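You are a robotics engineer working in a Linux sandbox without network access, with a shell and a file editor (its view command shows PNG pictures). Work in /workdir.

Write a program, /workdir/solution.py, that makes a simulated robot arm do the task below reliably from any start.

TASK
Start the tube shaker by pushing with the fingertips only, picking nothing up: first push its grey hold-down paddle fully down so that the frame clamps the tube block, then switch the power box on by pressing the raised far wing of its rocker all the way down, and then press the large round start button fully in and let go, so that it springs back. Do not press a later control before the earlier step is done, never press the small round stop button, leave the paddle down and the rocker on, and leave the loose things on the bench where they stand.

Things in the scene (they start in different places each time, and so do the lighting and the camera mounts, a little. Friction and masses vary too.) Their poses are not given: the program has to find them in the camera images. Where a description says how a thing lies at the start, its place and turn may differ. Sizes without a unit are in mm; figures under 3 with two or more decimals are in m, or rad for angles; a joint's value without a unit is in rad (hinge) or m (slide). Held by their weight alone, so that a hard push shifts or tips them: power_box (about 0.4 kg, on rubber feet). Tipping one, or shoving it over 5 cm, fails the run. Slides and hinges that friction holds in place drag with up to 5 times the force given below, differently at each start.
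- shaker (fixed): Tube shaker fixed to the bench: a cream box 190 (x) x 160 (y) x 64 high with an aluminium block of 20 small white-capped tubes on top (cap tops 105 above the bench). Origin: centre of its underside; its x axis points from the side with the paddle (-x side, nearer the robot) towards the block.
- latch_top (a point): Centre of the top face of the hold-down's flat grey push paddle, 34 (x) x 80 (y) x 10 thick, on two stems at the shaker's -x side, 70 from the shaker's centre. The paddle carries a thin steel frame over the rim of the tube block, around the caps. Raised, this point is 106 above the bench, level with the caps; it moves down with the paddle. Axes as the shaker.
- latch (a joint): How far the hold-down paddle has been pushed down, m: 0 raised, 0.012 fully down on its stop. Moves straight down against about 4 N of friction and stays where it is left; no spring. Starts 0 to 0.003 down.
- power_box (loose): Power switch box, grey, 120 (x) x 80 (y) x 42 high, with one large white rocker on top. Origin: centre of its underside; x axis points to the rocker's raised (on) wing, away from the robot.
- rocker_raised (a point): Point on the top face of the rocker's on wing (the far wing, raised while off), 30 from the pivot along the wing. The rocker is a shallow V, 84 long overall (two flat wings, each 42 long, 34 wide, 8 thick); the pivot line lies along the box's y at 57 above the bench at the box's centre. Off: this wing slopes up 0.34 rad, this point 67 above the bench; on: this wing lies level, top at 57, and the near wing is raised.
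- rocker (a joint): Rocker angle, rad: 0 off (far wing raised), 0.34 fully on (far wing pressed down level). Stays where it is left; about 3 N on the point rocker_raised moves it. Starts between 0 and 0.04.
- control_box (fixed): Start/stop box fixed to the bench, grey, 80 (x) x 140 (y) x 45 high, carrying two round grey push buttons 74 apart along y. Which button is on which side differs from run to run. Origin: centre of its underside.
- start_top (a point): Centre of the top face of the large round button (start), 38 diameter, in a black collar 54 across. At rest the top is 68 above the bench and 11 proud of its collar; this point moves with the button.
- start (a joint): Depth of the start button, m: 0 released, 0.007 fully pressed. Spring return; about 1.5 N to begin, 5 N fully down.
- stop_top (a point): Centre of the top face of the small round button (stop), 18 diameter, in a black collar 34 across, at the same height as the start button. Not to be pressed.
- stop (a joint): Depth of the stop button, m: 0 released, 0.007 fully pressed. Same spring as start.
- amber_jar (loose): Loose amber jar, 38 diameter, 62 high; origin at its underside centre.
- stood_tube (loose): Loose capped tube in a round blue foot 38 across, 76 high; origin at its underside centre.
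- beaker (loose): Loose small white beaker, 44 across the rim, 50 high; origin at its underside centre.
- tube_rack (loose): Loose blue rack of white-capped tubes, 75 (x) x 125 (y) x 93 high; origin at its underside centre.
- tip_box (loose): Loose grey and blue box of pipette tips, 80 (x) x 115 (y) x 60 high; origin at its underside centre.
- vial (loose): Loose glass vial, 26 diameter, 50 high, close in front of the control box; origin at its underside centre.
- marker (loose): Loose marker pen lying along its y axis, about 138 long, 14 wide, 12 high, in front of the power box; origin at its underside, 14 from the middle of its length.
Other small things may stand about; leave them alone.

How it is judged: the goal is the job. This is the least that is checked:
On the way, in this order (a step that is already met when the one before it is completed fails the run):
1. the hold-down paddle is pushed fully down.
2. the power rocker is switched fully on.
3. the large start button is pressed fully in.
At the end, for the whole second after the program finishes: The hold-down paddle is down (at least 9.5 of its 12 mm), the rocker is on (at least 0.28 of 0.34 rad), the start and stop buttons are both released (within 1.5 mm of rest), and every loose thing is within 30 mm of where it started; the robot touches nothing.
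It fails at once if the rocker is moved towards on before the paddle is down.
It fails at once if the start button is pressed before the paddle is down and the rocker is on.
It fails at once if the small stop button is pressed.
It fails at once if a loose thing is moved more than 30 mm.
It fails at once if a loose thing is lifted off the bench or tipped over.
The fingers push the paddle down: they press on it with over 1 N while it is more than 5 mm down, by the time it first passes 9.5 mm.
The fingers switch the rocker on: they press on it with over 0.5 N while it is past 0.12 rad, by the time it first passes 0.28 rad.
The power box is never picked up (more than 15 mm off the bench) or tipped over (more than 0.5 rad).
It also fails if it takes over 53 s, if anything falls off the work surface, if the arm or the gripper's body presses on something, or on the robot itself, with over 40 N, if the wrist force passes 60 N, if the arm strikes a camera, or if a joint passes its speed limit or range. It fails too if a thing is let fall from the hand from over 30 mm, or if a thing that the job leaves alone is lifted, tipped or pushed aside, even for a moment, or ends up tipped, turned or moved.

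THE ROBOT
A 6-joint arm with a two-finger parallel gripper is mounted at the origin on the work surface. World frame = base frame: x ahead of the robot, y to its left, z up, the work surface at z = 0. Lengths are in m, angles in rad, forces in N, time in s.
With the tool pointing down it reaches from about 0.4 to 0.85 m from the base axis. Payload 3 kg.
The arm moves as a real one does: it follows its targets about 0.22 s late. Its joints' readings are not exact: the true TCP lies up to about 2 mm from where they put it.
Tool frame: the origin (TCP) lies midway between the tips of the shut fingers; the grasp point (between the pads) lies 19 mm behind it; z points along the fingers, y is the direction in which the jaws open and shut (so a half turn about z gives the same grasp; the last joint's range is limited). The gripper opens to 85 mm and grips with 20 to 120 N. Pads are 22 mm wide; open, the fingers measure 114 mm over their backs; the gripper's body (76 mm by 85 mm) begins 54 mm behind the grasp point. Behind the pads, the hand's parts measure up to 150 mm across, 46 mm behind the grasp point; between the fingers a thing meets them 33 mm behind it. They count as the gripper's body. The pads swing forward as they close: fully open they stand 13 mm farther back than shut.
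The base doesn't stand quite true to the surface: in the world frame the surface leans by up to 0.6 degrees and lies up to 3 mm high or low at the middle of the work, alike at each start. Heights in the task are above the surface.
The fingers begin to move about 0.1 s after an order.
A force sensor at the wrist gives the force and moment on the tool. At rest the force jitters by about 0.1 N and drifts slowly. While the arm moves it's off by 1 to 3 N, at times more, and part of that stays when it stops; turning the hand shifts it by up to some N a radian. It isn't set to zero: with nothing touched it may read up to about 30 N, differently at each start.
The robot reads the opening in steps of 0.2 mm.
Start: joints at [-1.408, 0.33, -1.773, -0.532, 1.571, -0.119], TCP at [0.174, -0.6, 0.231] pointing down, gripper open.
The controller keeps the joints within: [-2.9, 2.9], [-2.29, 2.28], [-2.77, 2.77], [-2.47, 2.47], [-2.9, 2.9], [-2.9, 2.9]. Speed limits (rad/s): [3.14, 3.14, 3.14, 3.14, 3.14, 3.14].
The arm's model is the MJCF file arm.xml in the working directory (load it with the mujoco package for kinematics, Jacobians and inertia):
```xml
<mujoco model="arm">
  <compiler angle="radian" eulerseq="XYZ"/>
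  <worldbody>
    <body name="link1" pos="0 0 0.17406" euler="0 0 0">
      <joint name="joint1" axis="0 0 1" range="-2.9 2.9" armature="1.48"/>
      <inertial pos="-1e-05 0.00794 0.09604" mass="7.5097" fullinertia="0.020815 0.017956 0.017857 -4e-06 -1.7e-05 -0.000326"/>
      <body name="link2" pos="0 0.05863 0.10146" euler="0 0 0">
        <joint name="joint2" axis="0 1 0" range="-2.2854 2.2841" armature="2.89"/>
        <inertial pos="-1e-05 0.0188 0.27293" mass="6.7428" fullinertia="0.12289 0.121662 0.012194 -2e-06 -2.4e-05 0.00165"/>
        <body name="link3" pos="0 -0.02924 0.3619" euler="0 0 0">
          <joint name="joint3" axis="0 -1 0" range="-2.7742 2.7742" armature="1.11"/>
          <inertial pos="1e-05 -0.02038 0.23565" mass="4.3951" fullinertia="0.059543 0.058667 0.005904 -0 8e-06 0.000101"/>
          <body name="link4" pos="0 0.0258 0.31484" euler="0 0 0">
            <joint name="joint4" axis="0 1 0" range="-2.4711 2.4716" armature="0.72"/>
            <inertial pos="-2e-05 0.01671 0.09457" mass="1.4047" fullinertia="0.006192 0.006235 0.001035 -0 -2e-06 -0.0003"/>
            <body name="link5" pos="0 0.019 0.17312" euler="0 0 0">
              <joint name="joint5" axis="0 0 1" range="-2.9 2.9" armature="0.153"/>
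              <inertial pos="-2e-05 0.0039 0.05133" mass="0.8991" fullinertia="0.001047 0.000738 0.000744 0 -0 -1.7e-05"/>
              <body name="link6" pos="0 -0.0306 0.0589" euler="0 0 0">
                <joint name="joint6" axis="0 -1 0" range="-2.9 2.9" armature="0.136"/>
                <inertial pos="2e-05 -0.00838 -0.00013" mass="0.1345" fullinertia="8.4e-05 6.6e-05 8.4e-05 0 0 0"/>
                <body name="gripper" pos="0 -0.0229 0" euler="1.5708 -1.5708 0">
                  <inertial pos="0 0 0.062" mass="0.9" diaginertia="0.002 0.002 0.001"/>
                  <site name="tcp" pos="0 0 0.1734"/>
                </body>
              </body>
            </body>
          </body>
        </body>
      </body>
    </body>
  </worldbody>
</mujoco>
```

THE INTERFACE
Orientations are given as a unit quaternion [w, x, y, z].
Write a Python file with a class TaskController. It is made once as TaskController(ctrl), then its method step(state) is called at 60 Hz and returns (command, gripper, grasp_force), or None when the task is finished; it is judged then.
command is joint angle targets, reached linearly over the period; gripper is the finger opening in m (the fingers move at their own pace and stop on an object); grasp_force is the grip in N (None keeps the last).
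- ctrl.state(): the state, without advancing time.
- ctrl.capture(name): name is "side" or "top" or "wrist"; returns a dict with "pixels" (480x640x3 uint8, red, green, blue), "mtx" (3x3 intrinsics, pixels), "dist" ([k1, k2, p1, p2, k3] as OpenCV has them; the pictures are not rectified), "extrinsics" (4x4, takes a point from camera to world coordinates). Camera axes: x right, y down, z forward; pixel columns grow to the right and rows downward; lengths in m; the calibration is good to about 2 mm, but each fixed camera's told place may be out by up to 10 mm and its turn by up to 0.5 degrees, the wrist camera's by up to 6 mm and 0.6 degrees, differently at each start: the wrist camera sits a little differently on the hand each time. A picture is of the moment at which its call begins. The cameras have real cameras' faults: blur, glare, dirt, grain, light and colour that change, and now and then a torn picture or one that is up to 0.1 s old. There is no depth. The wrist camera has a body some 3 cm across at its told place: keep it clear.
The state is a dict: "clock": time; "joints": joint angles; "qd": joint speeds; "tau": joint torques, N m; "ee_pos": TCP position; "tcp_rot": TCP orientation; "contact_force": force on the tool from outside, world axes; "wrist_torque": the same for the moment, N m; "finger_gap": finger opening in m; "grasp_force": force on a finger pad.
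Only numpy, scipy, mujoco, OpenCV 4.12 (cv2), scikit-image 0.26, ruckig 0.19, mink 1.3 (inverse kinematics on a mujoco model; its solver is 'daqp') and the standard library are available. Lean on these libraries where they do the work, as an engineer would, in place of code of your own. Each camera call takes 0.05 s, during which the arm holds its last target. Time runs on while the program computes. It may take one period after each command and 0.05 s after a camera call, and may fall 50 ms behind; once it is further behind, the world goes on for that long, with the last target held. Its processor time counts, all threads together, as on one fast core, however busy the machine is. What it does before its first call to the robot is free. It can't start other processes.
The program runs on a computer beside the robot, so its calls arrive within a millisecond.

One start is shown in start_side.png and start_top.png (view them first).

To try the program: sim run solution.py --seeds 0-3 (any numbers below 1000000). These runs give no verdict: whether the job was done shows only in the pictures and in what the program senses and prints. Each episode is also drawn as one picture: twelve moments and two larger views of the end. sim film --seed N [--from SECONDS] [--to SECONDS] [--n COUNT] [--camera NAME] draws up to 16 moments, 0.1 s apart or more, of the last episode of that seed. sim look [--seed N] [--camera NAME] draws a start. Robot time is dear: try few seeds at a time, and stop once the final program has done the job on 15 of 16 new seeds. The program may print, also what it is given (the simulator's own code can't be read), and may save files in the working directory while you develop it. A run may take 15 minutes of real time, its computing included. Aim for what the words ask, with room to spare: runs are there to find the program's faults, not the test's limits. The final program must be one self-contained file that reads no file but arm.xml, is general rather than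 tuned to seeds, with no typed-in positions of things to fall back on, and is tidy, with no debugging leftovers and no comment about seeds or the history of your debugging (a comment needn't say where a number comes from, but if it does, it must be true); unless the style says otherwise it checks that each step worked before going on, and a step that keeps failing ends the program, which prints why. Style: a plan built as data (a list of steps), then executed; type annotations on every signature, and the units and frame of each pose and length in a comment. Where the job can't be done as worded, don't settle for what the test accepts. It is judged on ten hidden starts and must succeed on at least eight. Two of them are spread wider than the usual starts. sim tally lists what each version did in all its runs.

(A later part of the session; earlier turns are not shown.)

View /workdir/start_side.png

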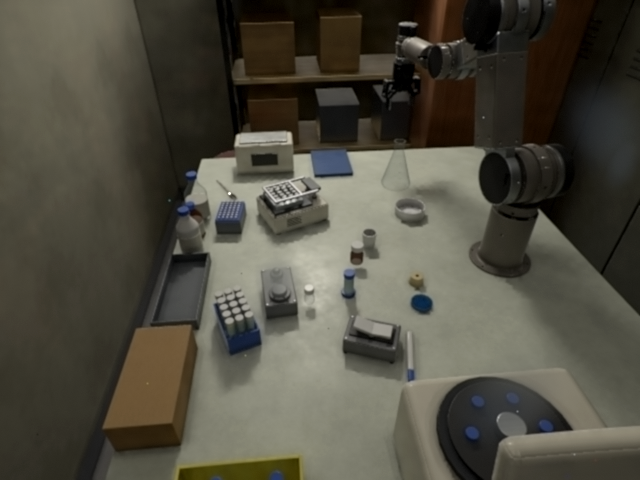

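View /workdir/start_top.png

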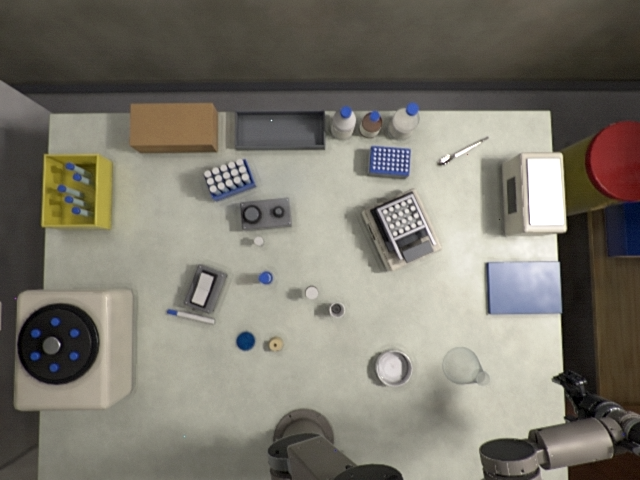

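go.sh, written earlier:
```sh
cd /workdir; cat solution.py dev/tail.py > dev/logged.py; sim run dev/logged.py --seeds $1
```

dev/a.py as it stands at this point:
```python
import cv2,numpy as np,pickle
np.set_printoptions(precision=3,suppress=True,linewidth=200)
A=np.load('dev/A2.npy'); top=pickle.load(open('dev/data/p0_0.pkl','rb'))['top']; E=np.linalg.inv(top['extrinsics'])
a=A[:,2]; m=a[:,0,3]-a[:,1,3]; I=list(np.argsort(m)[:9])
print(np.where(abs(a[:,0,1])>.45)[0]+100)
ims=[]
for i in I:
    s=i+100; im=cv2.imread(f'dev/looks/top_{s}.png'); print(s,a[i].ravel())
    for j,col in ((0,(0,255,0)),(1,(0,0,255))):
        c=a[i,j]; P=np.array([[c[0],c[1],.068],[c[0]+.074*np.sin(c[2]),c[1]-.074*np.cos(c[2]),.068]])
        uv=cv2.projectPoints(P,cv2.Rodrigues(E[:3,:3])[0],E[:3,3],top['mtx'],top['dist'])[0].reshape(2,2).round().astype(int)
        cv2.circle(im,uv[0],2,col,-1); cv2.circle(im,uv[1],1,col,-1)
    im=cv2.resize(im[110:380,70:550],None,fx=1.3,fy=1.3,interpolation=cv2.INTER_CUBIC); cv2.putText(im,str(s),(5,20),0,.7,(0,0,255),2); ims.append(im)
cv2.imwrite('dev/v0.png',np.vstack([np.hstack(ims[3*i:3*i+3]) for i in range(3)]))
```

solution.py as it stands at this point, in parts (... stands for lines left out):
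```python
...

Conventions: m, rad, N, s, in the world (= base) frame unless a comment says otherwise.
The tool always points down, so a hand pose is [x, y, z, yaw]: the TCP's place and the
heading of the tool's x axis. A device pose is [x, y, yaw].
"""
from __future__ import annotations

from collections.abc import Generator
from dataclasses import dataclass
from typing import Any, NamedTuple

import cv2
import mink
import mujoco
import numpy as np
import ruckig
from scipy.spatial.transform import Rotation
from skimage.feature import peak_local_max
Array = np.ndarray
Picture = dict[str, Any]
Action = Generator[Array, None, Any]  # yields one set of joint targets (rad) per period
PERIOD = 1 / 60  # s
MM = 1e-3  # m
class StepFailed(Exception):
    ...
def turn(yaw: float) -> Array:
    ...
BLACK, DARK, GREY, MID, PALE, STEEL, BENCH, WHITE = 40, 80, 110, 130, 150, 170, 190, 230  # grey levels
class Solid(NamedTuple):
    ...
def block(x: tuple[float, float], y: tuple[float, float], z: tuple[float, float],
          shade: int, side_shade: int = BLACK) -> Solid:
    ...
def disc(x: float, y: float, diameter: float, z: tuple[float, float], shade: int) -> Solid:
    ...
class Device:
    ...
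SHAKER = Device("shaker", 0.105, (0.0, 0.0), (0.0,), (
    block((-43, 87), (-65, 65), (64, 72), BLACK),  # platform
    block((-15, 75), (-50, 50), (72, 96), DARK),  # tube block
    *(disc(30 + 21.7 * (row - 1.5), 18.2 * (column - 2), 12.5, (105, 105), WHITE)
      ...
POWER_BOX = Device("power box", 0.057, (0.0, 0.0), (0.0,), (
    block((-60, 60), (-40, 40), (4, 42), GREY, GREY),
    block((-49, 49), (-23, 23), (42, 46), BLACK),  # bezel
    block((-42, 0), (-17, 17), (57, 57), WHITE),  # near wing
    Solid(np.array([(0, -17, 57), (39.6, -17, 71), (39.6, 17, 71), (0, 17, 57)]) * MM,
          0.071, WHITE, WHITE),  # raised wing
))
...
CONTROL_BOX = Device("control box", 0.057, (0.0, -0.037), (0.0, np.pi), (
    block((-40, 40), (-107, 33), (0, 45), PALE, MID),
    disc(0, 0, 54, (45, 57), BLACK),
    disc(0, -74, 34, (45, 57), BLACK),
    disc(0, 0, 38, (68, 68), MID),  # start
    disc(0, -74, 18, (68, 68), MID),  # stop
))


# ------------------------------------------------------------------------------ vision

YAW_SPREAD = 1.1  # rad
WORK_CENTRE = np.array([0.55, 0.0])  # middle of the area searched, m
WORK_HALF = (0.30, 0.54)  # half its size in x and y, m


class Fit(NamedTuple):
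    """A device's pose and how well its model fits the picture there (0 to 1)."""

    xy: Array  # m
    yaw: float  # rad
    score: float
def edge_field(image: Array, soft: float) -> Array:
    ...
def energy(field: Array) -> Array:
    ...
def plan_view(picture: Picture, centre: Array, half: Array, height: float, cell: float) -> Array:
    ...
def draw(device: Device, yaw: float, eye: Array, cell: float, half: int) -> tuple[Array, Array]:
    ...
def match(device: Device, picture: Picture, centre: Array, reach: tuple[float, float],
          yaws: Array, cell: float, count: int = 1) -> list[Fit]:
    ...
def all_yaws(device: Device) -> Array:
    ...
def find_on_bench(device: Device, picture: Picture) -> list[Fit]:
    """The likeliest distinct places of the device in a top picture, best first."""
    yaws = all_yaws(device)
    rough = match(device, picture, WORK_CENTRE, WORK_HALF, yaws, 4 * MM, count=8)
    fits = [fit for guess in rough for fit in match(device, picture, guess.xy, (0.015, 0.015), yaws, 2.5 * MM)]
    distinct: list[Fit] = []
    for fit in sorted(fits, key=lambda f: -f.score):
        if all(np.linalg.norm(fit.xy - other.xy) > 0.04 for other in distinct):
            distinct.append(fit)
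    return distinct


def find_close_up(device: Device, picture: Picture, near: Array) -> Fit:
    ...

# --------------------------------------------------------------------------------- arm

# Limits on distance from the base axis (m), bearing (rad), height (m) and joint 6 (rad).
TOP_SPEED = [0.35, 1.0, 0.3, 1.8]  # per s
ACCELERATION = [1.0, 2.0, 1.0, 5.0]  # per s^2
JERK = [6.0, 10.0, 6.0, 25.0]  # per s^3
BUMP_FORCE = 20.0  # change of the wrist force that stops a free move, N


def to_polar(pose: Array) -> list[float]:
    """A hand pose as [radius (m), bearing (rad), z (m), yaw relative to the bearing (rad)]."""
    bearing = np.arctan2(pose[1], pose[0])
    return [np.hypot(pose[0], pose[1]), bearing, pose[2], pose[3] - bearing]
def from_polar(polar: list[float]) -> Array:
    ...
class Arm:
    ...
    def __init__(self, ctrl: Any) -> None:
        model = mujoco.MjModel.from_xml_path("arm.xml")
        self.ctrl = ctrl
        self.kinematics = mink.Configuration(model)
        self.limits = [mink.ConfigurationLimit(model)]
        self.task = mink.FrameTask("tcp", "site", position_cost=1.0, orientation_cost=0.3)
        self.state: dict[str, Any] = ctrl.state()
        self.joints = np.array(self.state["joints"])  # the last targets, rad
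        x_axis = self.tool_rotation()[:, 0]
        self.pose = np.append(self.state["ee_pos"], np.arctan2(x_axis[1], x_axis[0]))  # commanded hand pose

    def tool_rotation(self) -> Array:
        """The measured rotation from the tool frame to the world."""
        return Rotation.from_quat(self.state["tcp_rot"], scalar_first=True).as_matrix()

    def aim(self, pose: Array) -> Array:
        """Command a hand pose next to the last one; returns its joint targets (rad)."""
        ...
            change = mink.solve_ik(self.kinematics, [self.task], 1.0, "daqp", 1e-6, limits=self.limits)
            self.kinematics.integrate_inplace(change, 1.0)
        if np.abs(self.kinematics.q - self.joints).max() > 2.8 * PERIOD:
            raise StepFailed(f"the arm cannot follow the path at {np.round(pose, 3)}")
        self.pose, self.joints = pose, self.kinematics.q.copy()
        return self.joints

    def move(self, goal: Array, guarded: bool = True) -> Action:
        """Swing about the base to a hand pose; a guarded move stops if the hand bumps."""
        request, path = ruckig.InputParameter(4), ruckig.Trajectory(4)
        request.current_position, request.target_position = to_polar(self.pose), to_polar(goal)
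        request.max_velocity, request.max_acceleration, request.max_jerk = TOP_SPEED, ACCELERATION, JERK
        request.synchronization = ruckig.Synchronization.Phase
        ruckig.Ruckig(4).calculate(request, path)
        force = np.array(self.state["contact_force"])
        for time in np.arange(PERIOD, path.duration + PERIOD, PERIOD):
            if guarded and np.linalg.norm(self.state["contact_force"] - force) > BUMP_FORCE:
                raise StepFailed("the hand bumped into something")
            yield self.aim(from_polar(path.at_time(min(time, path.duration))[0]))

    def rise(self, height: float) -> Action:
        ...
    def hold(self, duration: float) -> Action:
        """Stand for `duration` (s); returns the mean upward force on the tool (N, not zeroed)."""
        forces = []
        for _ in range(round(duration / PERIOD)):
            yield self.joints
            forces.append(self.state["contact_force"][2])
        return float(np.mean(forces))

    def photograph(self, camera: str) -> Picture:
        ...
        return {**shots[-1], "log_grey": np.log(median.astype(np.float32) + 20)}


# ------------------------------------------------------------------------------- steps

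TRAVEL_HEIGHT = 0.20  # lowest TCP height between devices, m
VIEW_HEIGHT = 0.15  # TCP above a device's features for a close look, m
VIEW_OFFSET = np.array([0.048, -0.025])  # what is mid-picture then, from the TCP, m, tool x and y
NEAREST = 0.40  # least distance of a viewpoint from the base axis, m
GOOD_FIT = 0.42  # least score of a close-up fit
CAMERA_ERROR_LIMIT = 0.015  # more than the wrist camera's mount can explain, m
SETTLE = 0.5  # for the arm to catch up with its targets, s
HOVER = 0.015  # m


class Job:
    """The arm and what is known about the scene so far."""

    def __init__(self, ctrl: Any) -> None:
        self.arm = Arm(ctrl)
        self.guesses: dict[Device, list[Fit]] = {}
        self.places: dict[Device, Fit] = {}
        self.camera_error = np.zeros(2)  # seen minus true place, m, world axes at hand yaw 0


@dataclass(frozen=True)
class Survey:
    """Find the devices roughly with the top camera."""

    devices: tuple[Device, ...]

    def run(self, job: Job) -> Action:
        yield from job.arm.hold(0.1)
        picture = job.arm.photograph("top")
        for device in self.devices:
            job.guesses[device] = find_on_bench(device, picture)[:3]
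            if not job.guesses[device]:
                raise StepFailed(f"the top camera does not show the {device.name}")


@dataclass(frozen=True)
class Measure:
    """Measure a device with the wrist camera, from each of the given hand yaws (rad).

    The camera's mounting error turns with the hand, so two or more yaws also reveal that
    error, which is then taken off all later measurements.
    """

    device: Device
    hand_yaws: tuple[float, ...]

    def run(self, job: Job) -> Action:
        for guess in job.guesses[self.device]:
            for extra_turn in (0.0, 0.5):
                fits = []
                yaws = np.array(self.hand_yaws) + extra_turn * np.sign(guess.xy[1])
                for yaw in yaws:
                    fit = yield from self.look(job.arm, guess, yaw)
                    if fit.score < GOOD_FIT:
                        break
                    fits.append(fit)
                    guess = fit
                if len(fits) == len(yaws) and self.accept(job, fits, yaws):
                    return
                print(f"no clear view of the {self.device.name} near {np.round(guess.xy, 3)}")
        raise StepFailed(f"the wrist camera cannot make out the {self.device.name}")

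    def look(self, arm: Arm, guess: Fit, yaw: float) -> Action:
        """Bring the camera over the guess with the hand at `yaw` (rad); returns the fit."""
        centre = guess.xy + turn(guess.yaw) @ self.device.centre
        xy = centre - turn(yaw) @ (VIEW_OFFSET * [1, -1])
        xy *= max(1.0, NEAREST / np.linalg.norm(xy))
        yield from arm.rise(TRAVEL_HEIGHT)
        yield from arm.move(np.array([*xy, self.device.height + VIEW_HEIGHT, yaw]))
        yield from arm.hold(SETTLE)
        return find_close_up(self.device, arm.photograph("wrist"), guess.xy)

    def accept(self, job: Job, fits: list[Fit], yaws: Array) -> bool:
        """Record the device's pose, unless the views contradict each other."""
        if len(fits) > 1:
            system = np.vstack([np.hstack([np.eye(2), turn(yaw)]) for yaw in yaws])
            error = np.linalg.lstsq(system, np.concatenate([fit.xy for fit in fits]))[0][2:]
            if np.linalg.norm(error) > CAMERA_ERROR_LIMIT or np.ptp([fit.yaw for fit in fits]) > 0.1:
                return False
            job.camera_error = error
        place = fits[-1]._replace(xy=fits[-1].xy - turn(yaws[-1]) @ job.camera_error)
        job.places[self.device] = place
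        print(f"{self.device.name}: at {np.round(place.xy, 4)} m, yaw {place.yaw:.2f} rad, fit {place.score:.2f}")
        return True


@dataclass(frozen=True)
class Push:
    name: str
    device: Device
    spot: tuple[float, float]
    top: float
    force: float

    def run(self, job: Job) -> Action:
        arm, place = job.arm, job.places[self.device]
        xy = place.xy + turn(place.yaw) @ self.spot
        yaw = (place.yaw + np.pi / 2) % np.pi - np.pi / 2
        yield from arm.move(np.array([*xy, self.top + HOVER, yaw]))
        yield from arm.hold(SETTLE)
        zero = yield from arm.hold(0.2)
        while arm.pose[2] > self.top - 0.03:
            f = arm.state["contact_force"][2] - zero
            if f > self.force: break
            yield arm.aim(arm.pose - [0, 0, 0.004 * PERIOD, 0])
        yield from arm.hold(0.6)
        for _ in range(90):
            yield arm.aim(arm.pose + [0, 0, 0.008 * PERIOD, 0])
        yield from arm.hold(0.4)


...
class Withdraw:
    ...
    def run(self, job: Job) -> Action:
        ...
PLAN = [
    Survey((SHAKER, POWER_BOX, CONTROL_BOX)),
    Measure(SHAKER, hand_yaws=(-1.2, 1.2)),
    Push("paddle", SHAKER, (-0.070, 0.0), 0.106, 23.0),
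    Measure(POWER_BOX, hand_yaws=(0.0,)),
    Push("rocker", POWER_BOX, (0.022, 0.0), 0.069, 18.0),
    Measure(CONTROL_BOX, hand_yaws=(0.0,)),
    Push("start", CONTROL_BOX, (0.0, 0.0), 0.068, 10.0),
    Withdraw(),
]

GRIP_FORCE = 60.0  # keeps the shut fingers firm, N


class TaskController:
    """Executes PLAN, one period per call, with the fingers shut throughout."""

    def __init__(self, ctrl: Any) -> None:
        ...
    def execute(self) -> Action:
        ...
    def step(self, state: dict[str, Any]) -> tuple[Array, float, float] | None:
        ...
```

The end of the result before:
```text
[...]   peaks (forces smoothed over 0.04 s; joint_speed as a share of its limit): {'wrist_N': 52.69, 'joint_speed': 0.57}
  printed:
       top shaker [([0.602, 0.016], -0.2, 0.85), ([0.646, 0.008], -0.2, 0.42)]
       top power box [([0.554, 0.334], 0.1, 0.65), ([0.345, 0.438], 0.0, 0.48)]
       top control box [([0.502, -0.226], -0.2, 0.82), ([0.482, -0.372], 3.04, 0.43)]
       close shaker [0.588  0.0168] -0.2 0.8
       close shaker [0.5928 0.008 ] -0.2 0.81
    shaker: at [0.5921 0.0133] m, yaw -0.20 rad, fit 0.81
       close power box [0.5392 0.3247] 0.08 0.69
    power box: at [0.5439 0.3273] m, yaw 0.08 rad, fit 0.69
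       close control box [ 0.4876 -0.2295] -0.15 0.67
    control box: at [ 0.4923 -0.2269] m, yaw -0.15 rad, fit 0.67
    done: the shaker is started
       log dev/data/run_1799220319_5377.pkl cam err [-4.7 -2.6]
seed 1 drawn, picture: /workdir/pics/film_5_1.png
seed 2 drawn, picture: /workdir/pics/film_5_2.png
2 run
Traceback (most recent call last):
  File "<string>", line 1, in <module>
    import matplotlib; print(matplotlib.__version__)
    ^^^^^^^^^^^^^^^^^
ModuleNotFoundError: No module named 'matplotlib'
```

```bash
cd /workdir; cat > dev/pl.py <<'E'
import pickle,sys,numpy as np,cv2
rows=[]
for fn in sys.argv[1:]:
    L,_=pickle.load(open(fn,'rb'))
    low=L[:,6]<.13; low&=np.r_[True,np.abs(np.diff(L[:,4]))+np.abs(np.diff(L[:,5]))<1e-7]
    idx=np.where(low)[0]; segs=[s for s in np.split(idx,np.where(np.diff(idx)>1)[0]+1) if len(s)>60]
    ims=[]
    for s in segs[:3]:
        D=L[s]; im=np.full((420,620,3),255,'u1'); t=(D[:,0]-D[0,0]); F=D[:,8:11]-D[25:40,8:11].mean(0); z0=D[25,6]
        for f in range(-10,60,10): cv2.line(im,(0,350-f*6),(620,350-f*6),(220,220,220)); cv2.putText(im,f'{f}N {z0*1e3-(50-f)/10*6:.0f}mm',(0,350-f*6),0,.35,(0,0,0))
        for k in range(12): cv2.line(im,(k*60,0),(k*60,420),(235,235,235))
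        for y,c in ((350-F[:,2]*6,(0,0,255)),(350-F[:,0]*6,(0,170,0)),(350-F[:,1]*6,(0,190,190)),(50+(z0-D[:,3])*1e4,(255,0,0)),(50+(z0-D[:,6])*1e4,(0,0,0))):
            cv2.polylines(im,[np.c_[t*60,y].round().astype('i4')],False,c,1,cv2.LINE_AA)
        cv2.putText(im,f't0={D[0,0]:.1f}',(500,15),0,.5,(0,0,0)); ims.append(im)
    ims+=[np.zeros((420,620,3),'u1')]*(3-len(ims)); rows.append(np.hstack(ims))
cv2.imwrite('dev/v0.png',np.vstack(rows))
E
python dev/pl.py dev/data/run_*
```

View /workdir/dev/v0.png

View /workdir/pics/film_5_2.png

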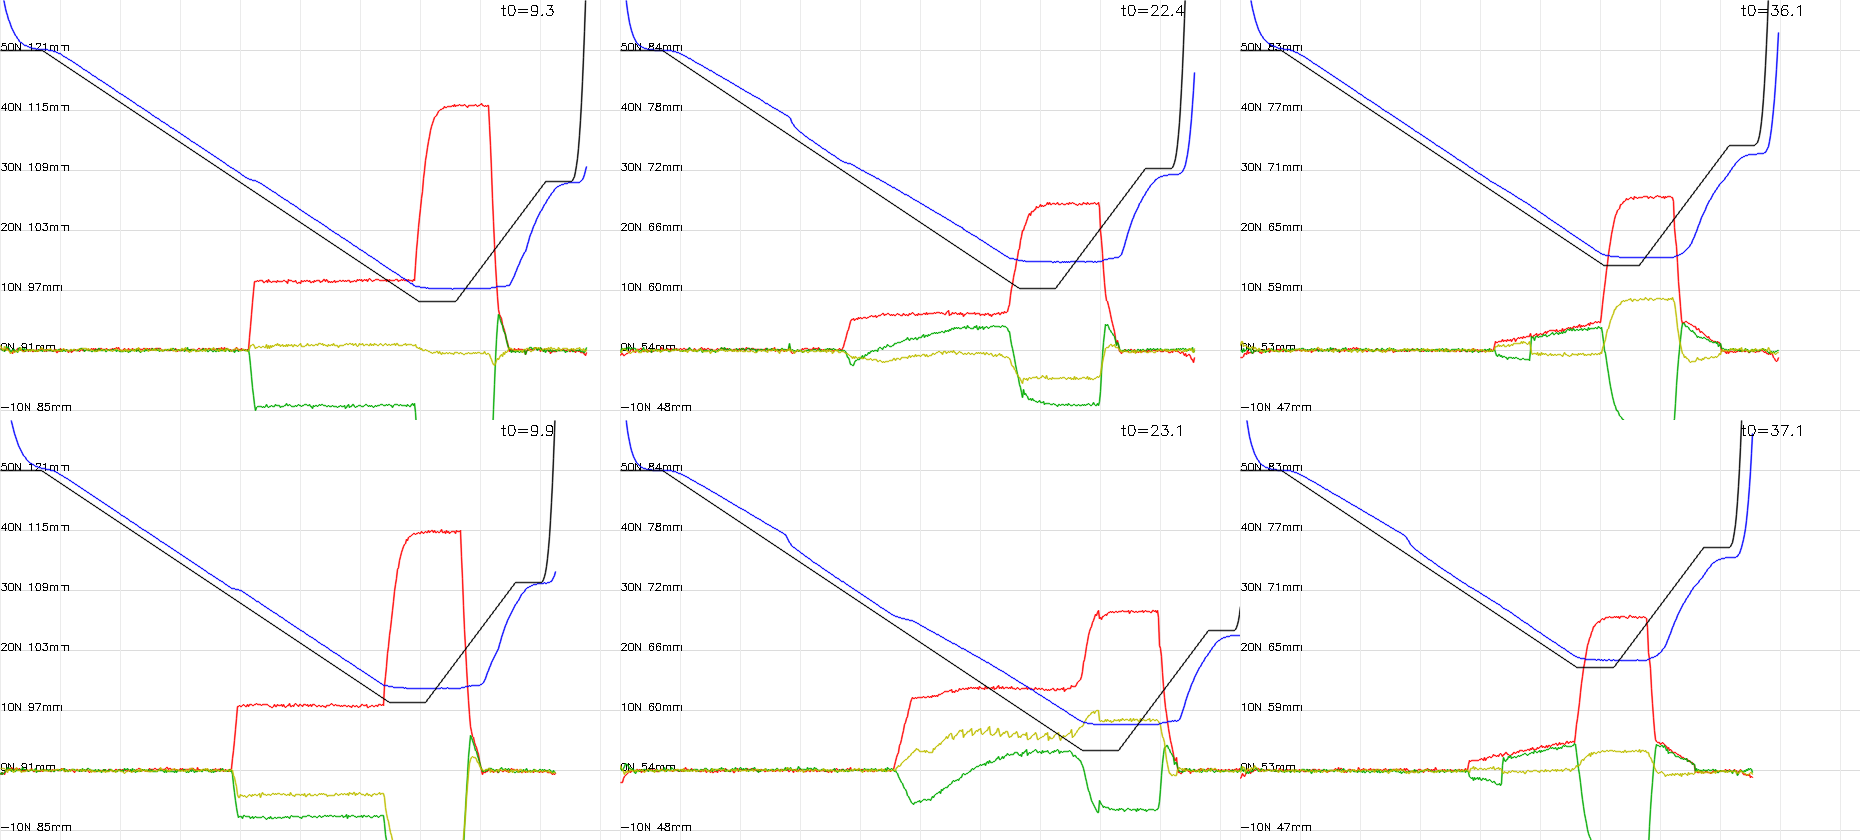

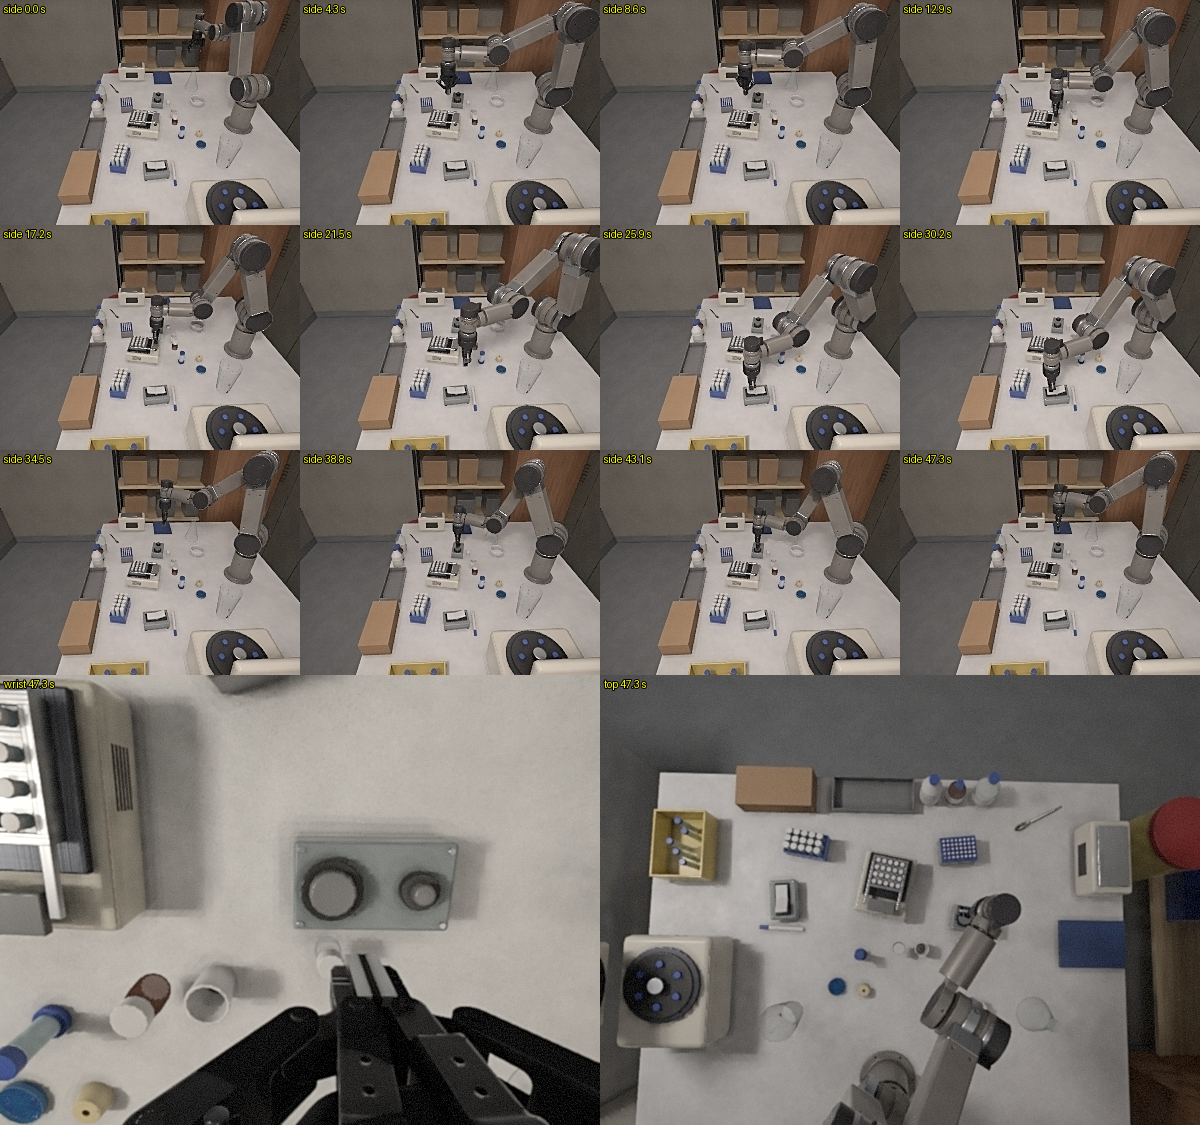

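```bash
cd /workdir; cat > dev/a.py <<'E'
import pickle,glob,numpy as np
np.set_printoptions(precision=2,suppress=True,linewidth=200)
L,_=pickle.load(open(sorted(glob.glob('dev/data/run_*'))[0],'rb'))
i=np.argmax(L[:,10]>L[:,10].max()-1); z=L[(L[:,0]>10.2)&(L[:,0]<10.5),8:11].mean(0)
for r in L[i-30:i+4]: print('%.3f'%r[0],(r[1:4]-L[i-30,1:4])*1e3,(r[6]-L[i-30,3]).round(5)*1e3,r[8:11]-z)
# fit delay + first-order lag to the z response in the fast lift
from scipy.signal import lfilter
m=(L[:,0]>19)&(L[:,0]<21.5); c=L[m,6]-L[m,6][0]; y=L[m,3]-L[m,3][0]; res=[]
for d in range(0,14):
  for t1 in np.arange(.005,.25,.01):
    for t2 in np.arange(.005,t1+.001,.01):
      u=np.r_[np.zeros(d),c][:len(c)]
      for t in (t1,t2): a=np.exp(-1/60/t); u=lfilter([0,1-a],[1,-a],u)
      res.append((np.std(u-y)*1e3,d,t1,t2))
print(np.array(sorted(res)[:5]))
A=np.load('dev/A2.npy')[:,:,0]
for k,off in enumerate((-.07,.022,0)):
    a=A[:,k]; p=a[:,:2]+off*np.c_[np.cos(a[:,2]),np.sin(a[:,2])]; r=np.sort(np.linalg.norm(p,axis=1)); print(r[:4],r[-4:], np.sort(np.arctan2(p[:,1],p[:,0]))[[0,1,2,-3,-2,-1]])
E
python dev/a.py
```

```text
16.175 [0. 0. 0.] -1.27 [-9.26  0.95 11.63]
16.192 [ 0.03  0.   -0.05] -1.34 [-8.97  0.97 11.72]
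16.208 [ 0.05  0.   -0.09] -1.41 [-8.87  0.81 11.59]
16.225 [ 0.01 -0.   -0.2 ] -1.47 [-9.21  0.79 11.89]
16.242 [ 0.01  0.01 -0.25] -1.5399999999999998 [-8.89  0.77 11.65]
16.258 [ 0.04  0.01 -0.31] -1.61 [-10.33   0.98  14.2 ]
16.275 [ 0.07  0.01 -0.32] -1.6700000000000002 [-13.     0.5   16.61]
16.292 [ 0.09  0.01 -0.33] -1.74 [-14.44   0.45  18.45]
16.308 [ 0.11  0.03 -0.34] -1.81 [-15.99   0.36  20.54]
16.325 [ 0.12  0.01 -0.37] -1.8699999999999999 [-17.12   0.49  22.13]
16.342 [ 0.11  0.02 -0.42] -1.8699999999999999 [-18.77   0.14  23.77]
16.358 [ 0.15  0.03 -0.4 ] -1.8699999999999999 [-20.12   0.29  25.27]
16.375 [ 0.15  0.02 -0.44] -1.8699999999999999 [-21.23   0.01  26.45]
16.392 [ 0.16  0.04 -0.46] -1.8699999999999999 [-22.74  -0.09  28.67]
16.408 [ 0.18  0.04 -0.48] -1.8699999999999999 [-24.     0.06  30.06]
16.425 [ 0.2   0.05 -0.49] -1.8699999999999999 [-25.12   0.06  31.64]
16.442 [ 0.21  0.06 -0.49] -1.8699999999999999 [-26.45  -0.11  32.6 ]
16.458 [ 0.24  0.03 -0.48] -1.8699999999999999 [-27.69   0.01  33.77]
16.475 [ 0.24  0.04 -0.52] -1.8699999999999999 [-28.14  -0.18  34.78]
16.492 [ 0.25  0.03 -0.51] -1.8699999999999999 [-29.05  -0.27  35.71]
16.508 [ 0.24  0.04 -0.54] -1.8699999999999999 [-29.61  -0.31  36.75]
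16.525 [ 0.27  0.06 -0.53] -1.8699999999999999 [-30.23  -0.29  37.29]
16.542 [ 0.25  0.07 -0.56] -1.8699999999999999 [-30.89  -0.46  37.83]
16.558 [ 0.27  0.05 -0.54] -1.8699999999999999 [-31.08  -0.3   38.34]
16.575 [ 0.28  0.05 -0.54] -1.8699999999999999 [-31.34  -0.35  38.8 ]
16.592 [ 0.27  0.04 -0.56] -1.8699999999999999 [-31.57  -0.4   39.07]
16.608 [ 0.29  0.05 -0.55] -1.8699999999999999 [-32.07  -0.15  39.16]
16.625 [ 0.28  0.06 -0.56] -1.8699999999999999 [-32.34  -0.25  39.49]
16.642 [ 0.29  0.06 -0.55] -1.8699999999999999 [-32.35  -0.45  39.8 ]
16.658 [ 0.29  0.06 -0.56] -1.8699999999999999 [-32.28  -0.21  39.94]
16.675 [ 0.29  0.06 -0.57] -1.8699999999999999 [-32.93  -0.55  40.18]
16.692 [ 0.29  0.04 -0.56] -1.8699999999999999 [-32.73  -0.71  40.23]
16.708 [ 0.28  0.07 -0.56] -1.8699999999999999 [-32.89  -0.43  40.34]
16.725 [ 0.29  0.06 -0.56] -1.8699999999999999 [-33.08  -0.47  40.33]
[[2.52 6.   0.11 0.01]
 [2.53 5.   0.11 0.02]
 [2.54 6.   0.11 0.01]
 [2.54 5.   0.1  0.03]
 [2.54 6.   0.1  0.01]]
[0.42 0.42 0.42 0.42] [0.65 0.65 0.65 0.66] [-0.88 -0.85 -0.84  0.82  0.84  0.93]
[0.43 0.44 0.47 0.47] [0.72 0.72 0.72 0.73] [-0.82 -0.76 -0.75  0.7   0.71  0.76]
[0.41 0.43 0.43 0.43] [0.72 0.73 0.74 0.74] [-0.98 -0.86 -0.78  0.74  0.75  0.82]
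```

```bash
cd /workdir; python - <<'E'
s=open('solution.py').read()
a=s.index('@dataclass(frozen=True)\nclass Push:'); b=s.index('@dataclass(frozen=True)\nclass Withdraw')
s=s[:a]+'''@dataclass(frozen=True)
class Push:
    """Push a control straight down onto its stop, let go, and check by feel that it worked."""

    name: str
    device: Device
    spot: tuple[float, float]  # where the TCP goes, m, device frame
    top: float  # height at which the fingertips meet the control, m above the bench
    bottom: float  # their height with the control on its stop, m above the bench
    least_stroke: float  # a shorter way from touch to stop means the push failed, m
    force: float  # more than the control can resist with short of its stop, N
    springs_back: bool

    def run(self, job: Job) -> Action:
        try:
            yield from self.attempt(job)
        except StepFailed as failure:
            print(f"{failure}; measuring again")
            yield from Measure(self.device, hand_yaws=(0.0,)).run(job)
            yield from self.attempt(job)

    def attempt(self, job: Job) -> Action:
        """One push, from anywhere above the device."""
        arm, place = job.arm, job.places[self.device]
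        xy = place.xy + turn(place.yaw) @ self.spot
        yaw = (place.yaw + np.pi / 2) % np.pi - np.pi / 2
        yield from arm.move(np.array([*xy, self.top + HEIGHT_DOUBT + CLEARANCE, yaw]))
        yield from arm.hold(SETTLE)
        zero = yield from arm.hold(0.15)

        touch, stop = yield from self.press(arm, zero, job.touches.get(self.name, -np.inf))
        job.touches[self.name] = touch
        if touch - stop < self.least_stroke or abs(stop - self.bottom) > HEIGHT_DOUBT + CLEARANCE:
            raise StepFailed(f"the {self.name} stopped after {(touch - stop) / MM:.1f} mm, at z = {stop:.3f} m")
        spring = yield from self.release(arm, zero, touch, stop)
        if (spring > SPRING_FORCE) != self.springs_back:
            raise StepFailed(f"the {self.name} did not {'spring back' if self.springs_back else 'stay down'}")
        print(f"{self.name}: pushed {(touch - stop) / MM:.1f} mm onto its stop, {spring:.1f} N on the way up")

    def press(self, arm: Arm, zero: Array, earlier_touch: float) -> Action:
        """Go down until the stop is felt; returns the TCP heights (m) of touch and stop.

        zero: the force reading with nothing touched, N. earlier_touch: from an earlier
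        attempt, which may have moved the control already, m.
        """
        last_free, speed = arm.height, PUSH_SPEED
        while (force := arm.force - zero)[2] < self.force:
            if np.linalg.norm(force) > FORCE_LIMIT or arm.height < self.bottom - HEIGHT_DOUBT - CLEARANCE:
                raise StepFailed(f"the fingers did not find the stop of the {self.name}")
            if force[2] < TOUCH_FORCE:
                last_free = arm.height
            near_stop = arm.pose[2] < max(last_free, earlier_touch) - self.least_stroke
            speed = CREEP_SPEED if near_stop else PUSH_SPEED
            yield arm.nudge(-speed * PERIOD)
        yield arm.nudge(speed * LAG)  # takes back the travel that the arm has yet to make
        yield from arm.hold(DWELL)
        return max(last_free, earlier_touch), arm.height

    def release(self, arm: Arm, zero: Array, touch: float, stop: float) -> Action:
        """Rise from `stop` to `touch` (m); returns the force (N) with which the control follows."""
        forces = []
        while arm.height < touch - MM and arm.pose[2] < touch + 0.02:
            yield arm.nudge(RELEASE_SPEED * PERIOD)
            if arm.height > stop + 2.5 * MM:
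                forces.append(arm.force[2] - zero[2])
        if not forces:
            raise StepFailed(f"the fingers did not come off the {self.name}")
        return float(np.median(forces))


'''+s[b:]
a=s.index('PLAN = ['); b=s.index('GRIP_FORCE =')
s=s[:a]+'''PLAN: list[Survey | Measure | Push | Withdraw] = [
    Survey((SHAKER, POWER_BOX, CONTROL_BOX)),
    Measure(SHAKER, hand_yaws=(-1.2, 1.2)),
    Push("paddle", SHAKER, spot=(-0.070, 0.0), top=0.106, bottom=0.094,
         least_stroke=0.008, force=25.0, springs_back=False),
    Measure(POWER_BOX, hand_yaws=(0.0,)),
    # The fingertips meet the sloping wing with their far edge, some 10 mm beyond the TCP.
    Push("rocker", POWER_BOX, spot=(0.023, 0.0), top=0.069, bottom=0.057,
         least_stroke=0.0075, force=22.0, springs_back=False),
    Measure(CONTROL_BOX, hand_yaws=(0.0,)),
    Push("start button", CONTROL_BOX, spot=(0.0, 0.0), top=0.068, bottom=0.061,
         least_stroke=0.0055, force=10.0, springs_back=True),
    Withdraw(),
]

'''+s[b:]
s=s.replace('''VIEW_OFFSET = np.array([0.048, -0.025])  # what is mid-picture then, from the TCP, m, tool x and y
''','''VIEW_OFFSET = np.array([0.048, 0.025])  # middle of the clear view from the TCP, m, world axes at hand yaw 0
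''').replace("(VIEW_OFFSET * [1, -1])","VIEW_OFFSET")
s=s.replace('''SETTLE = 0.5  # for the arm to catch up with its targets, s
HOVER = 0.015  # m
''','''LAG = 0.22  # of the arm behind its targets, s
SETTLE = 0.5  # for the arm to come to rest, s

HEIGHT_DOUBT = 0.010  # from the bench's lean and offset and the joint readings, m
CLEARANCE = 0.003  # m
PUSH_SPEED, CREEP_SPEED, RELEASE_SPEED = 0.006, 0.0025, 0.012  # m/s
DWELL = 0.3  # on the stop, s
TOUCH_FORCE = 0.8  # N
SPRING_FORCE = 1.2  # a control that follows the fingers up with more than this is sprung, N
FORCE_LIMIT = 42.0  # in any direction, N
''')
s=s.replace('''        self.places: dict[Device, Fit] = {}
''','''        self.places: dict[Device, Fit] = {}
        self.touches: dict[str, float] = {}  # TCP height at which each control was met, m
''')
s=s.replace('''        x_axis = self.tool_rotation()[:, 0]
''','''        x_axis = Rotation.from_quat(self.state["tcp_rot"], scalar_first=True).apply([1, 0, 0])
''')
a=s.index('    def tool_rotation'); b=s.index('    def aim')
s=s[:a]+'''    @property
    def height(self) -> float:
        """The measured height of the TCP, m."""
        return float(self.state["ee_pos"][2])

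    @property
    def force(self) -> Array:
        """The force on the tool, N, world axes, not zeroed."""
        return np.array(self.state["contact_force"])

'''+s[b:]
s=s.replace('''    def move(self''','''    def nudge(self, up: float) -> Array:
        """Shift the commanded hand pose up by a small length (m); returns its joint targets (rad)."""
        return self.aim(self.pose + [0, 0, up, 0])

    def move(self''')
s=s.replace('''        force = np.array(self.state["contact_force"])
        for time in np.arange(PERIOD, path.duration + PERIOD, PERIOD):
            if guarded and np.linalg.norm(self.state["contact_force"] - force) > BUMP_FORCE:
''','''        recent: deque[Array] = deque(maxlen=round(BUMP_TIME / PERIOD))
        for time in np.arange(PERIOD, path.duration + PERIOD, PERIOD):
            recent.append(self.force)
            if guarded and np.linalg.norm(recent[-1] - recent[0]) > BUMP_FORCE:
''')
s=s.replace("BUMP_FORCE = 20.0  # change of the wrist force that stops a free move, N","BUMP_FORCE, BUMP_TIME = 20.0, 0.4  # this change of wrist force (N) within this time (s) is a bump")
s=s.replace("from collections.abc","from collections import deque\nfrom collections.abc")
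s=s.replace("returns the mean upward force on the tool (N, not zeroed)","returns the mean force on the tool (N, not zeroed)").replace('''forces.append(self.state["contact_force"][2])
        return float(np.mean(forces))''','''forces.append(self.force)
        return np.mean(forces, axis=0)''')
s=s.replace('''    rough = match(device, picture, WORK_CENTRE, WORK_HALF, yaws, 4 * MM, count=8)
''','''    rough = [fit for fit in match(device, picture, WORK_CENTRE, WORK_HALF, yaws, 4 * MM, count=8)
             if np.linalg.norm(fit.xy) < FARTHEST]
''').replace('''WORK_HALF = (0.30, 0.54)  # half its size in x and y, m
''','''WORK_HALF = (0.30, 0.54)  # half its size in x and y, m
NEAREST, FARTHEST = 0.40, 0.85  # the arm's reach from the base axis, m
''').replace('''NEAREST = 0.40  # least distance of a viewpoint from the base axis, m
''','')
open('solution.py','w').write(s)
E
mkdir -p dev/old; mv dev/data/run_* dev/old; sh dev/go.sh 3-6; python dev/pl.py dev/data/run_*
```

View /workdir/dev/v0.png

```text
seed 3: ran (38.82 s, 1.48 s of it while the program computed)
  peaks (forces smoothed over 0.04 s; joint_speed as a share of its limit): {'wrist_N': 38.17, 'joint_speed': 0.57}
  printed:
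       top shaker [([0.524, 0.2], 0.3, 0.71), ([0.564, 0.212], 0.3, 0.38)]
       top power box [([0.558, -0.304], 0.2, 0.74), ([0.364, 0.478], 0.0, 0.43)]
       top control box [([0.71, -0.124], 3.34, 0.8), ([0.667, -0.118], 2.74, 0.43)]
       close shaker [0.5233 0.2056] 0.25 0.63
       close shaker [0.5233 0.204 ] 0.25 0.68
    shaker: at [0.5236 0.2048] m, yaw 0.25 rad, fit 0.68
    paddle: pushed 11.8 mm onto its stop, 0.0 N on the way up
       close power box [ 0.5572 -0.2972] 0.23 0.64
    power box: at [ 0.5581 -0.2972] m, yaw 0.23 rad, fit 0.64
    rocker: pushed 10.7 mm onto its stop, -0.2 N on the way up
       close control box [ 0.7096 -0.1172] 3.37 0.64
    control box: at [ 0.7105 -0.1172] m, yaw 3.37 rad, fit 0.64
    start button: pushed 7.3 mm onto its stop, 2.3 N on the way up
    done: the shaker is started
       log dev/data/run_1799220495_6281.pkl cam err [-0.9 -0. ]
seed 4: ran (40.04 s, 1.62 s of it while the program computed)
  peaks (forces smoothed over 0.04 s; joint_speed as a share of its limit): {'wrist_N': 37.7, 'joint_speed': 0.57}
  printed:
       top shaker [([0.648, -0.1], -0.3, 0.76), ([0.688, -0.112], -0.3, 0.41)]
       top power box [([0.42, 0.274], 0.2, 0.84), ([0.534, -0.384], -1.1, 0.37)]
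       top control box [([0.522, -0.358], 0.0, 0.77), ([0.374, 0.032], 2.64, 0.42)]
       close shaker [ 0.6557 -0.104 ] -0.25 0.68
       close shaker [ 0.6557 -0.1032] -0.25 0.63
    shaker: at [ 0.6555 -0.1036] m, yaw -0.25 rad, fit 0.63
    paddle: pushed 12.1 mm onto its stop, 0.0 N on the way up
       close power box [0.4235 0.2723] 0.18 0.72
    power box: at [0.4231 0.2723] m, yaw 0.18 rad, fit 0.72
    rocker: pushed 10.5 mm onto its stop, -0.1 N on the way up
       close control box [ 0.532  -0.3643] 0.0 0.51
    control box: at [ 0.5316 -0.3643] m, yaw 0.00 rad, fit 0.51
    start button: pushed 7.2 mm onto its stop, 2.1 N on the way up
    done: the shaker is started
       log dev/data/run_1799220496_3584.pkl cam err [0.4 0. ]
seed 5: ran (38.73 s, 2.4 s of it while the program computed)
  peaks (forces smoothed over 0.04 s; joint_speed as a share of its limit): {'wrist_N': 38.03, 'joint_speed': 0.57}
  printed:
       top shaker [([0.562, -0.287], 0.0, 0.8), ([0.518, -0.284], 0.0, 0.33)]
       top power box [([0.688, 0.056], -0.3, 0.81), ([0.392, 0.483], 0.0, 0.5)]
       top control box [([0.506, 0.296], 0.0, 0.72), ([0.66, 0.064], 1.1, 0.43)]
       close shaker [ 0.5648 -0.2937] 0.0 0.65
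       close shaker [ 0.5696 -0.2857] -0.02 0.65
    shaker: at [ 0.5656 -0.2888] m, yaw -0.02 rad, fit 0.65
    paddle: pushed 11.1 mm onto its stop, -0.2 N on the way up
       close power box [0.6935 0.052 ] -0.32 0.78
    power box: at [0.6892 0.0546] m, yaw -0.32 rad, fit 0.78
    rocker: pushed 10.2 mm onto its stop, -0.1 N on the way up
       close control box [0.5096 0.2932] -0.05 0.53
    control box: at [0.5053 0.2958] m, yaw -0.05 rad, fit 0.53
    start button: pushed 7.3 mm onto its stop, 2.5 N on the way up
    done: the shaker is started
       log dev/data/run_1799220495_3618.pkl cam err [ 4.3 -2.6]
seed 6: ran (37.66 s, 1.54 s of it while the program computed)
  peaks (forces smoothed over 0.04 s; joint_speed as a share of its limit): {'wrist_N': 38.12, 'joint_speed': 0.57}
  printed:
       top shaker [([0.482, -0.4], -0.2, 0.79), ([0.716, -0.211], -0.4, 0.34)]
       top power box [([0.634, 0.08], 0.2, 0.82), ([0.387, 0.482], 0.0, 0.4)]
       top control box [([0.612, 0.194], 3.14, 0.75), ([0.442, -0.082], 0.5, 0.47)]
       close shaker [ 0.482  -0.3964] -0.25 0.74
       close shaker [ 0.4848 -0.3988] -0.25 0.75
    shaker: at [ 0.4839 -0.3971] m, yaw -0.25 rad, fit 0.75
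    paddle: pushed 9.9 mm onto its stop, -0.2 N on the way up
       close power box [0.636  0.0792] 0.15 0.75
    power box: at [0.6373 0.0807] m, yaw 0.15 rad, fit 0.75
    rocker: pushed 10.4 mm onto its stop, -0.1 N on the way up
       close control box [0.6163 0.1925] 3.19 0.65
    control box: at [0.6176 0.194 ] m, yaw 3.19 rad, fit 0.65
    start button: pushed 7.2 mm onto its stop, 2.3 N on the way up
    done: the shaker is started
       log dev/data/run_1799220495_5161.pkl cam err [-1.3 -1.5]
seed 3 drawn, picture: /workdir/pics/film_9_3.png
seed 4 drawn, picture: /workdir/pics/film_9_4.png
seed 5 drawn, picture: /workdir/pics/film_9_5.png
seed 6 drawn, picture: /workdir/pics/film_9_6.png
4 run
```

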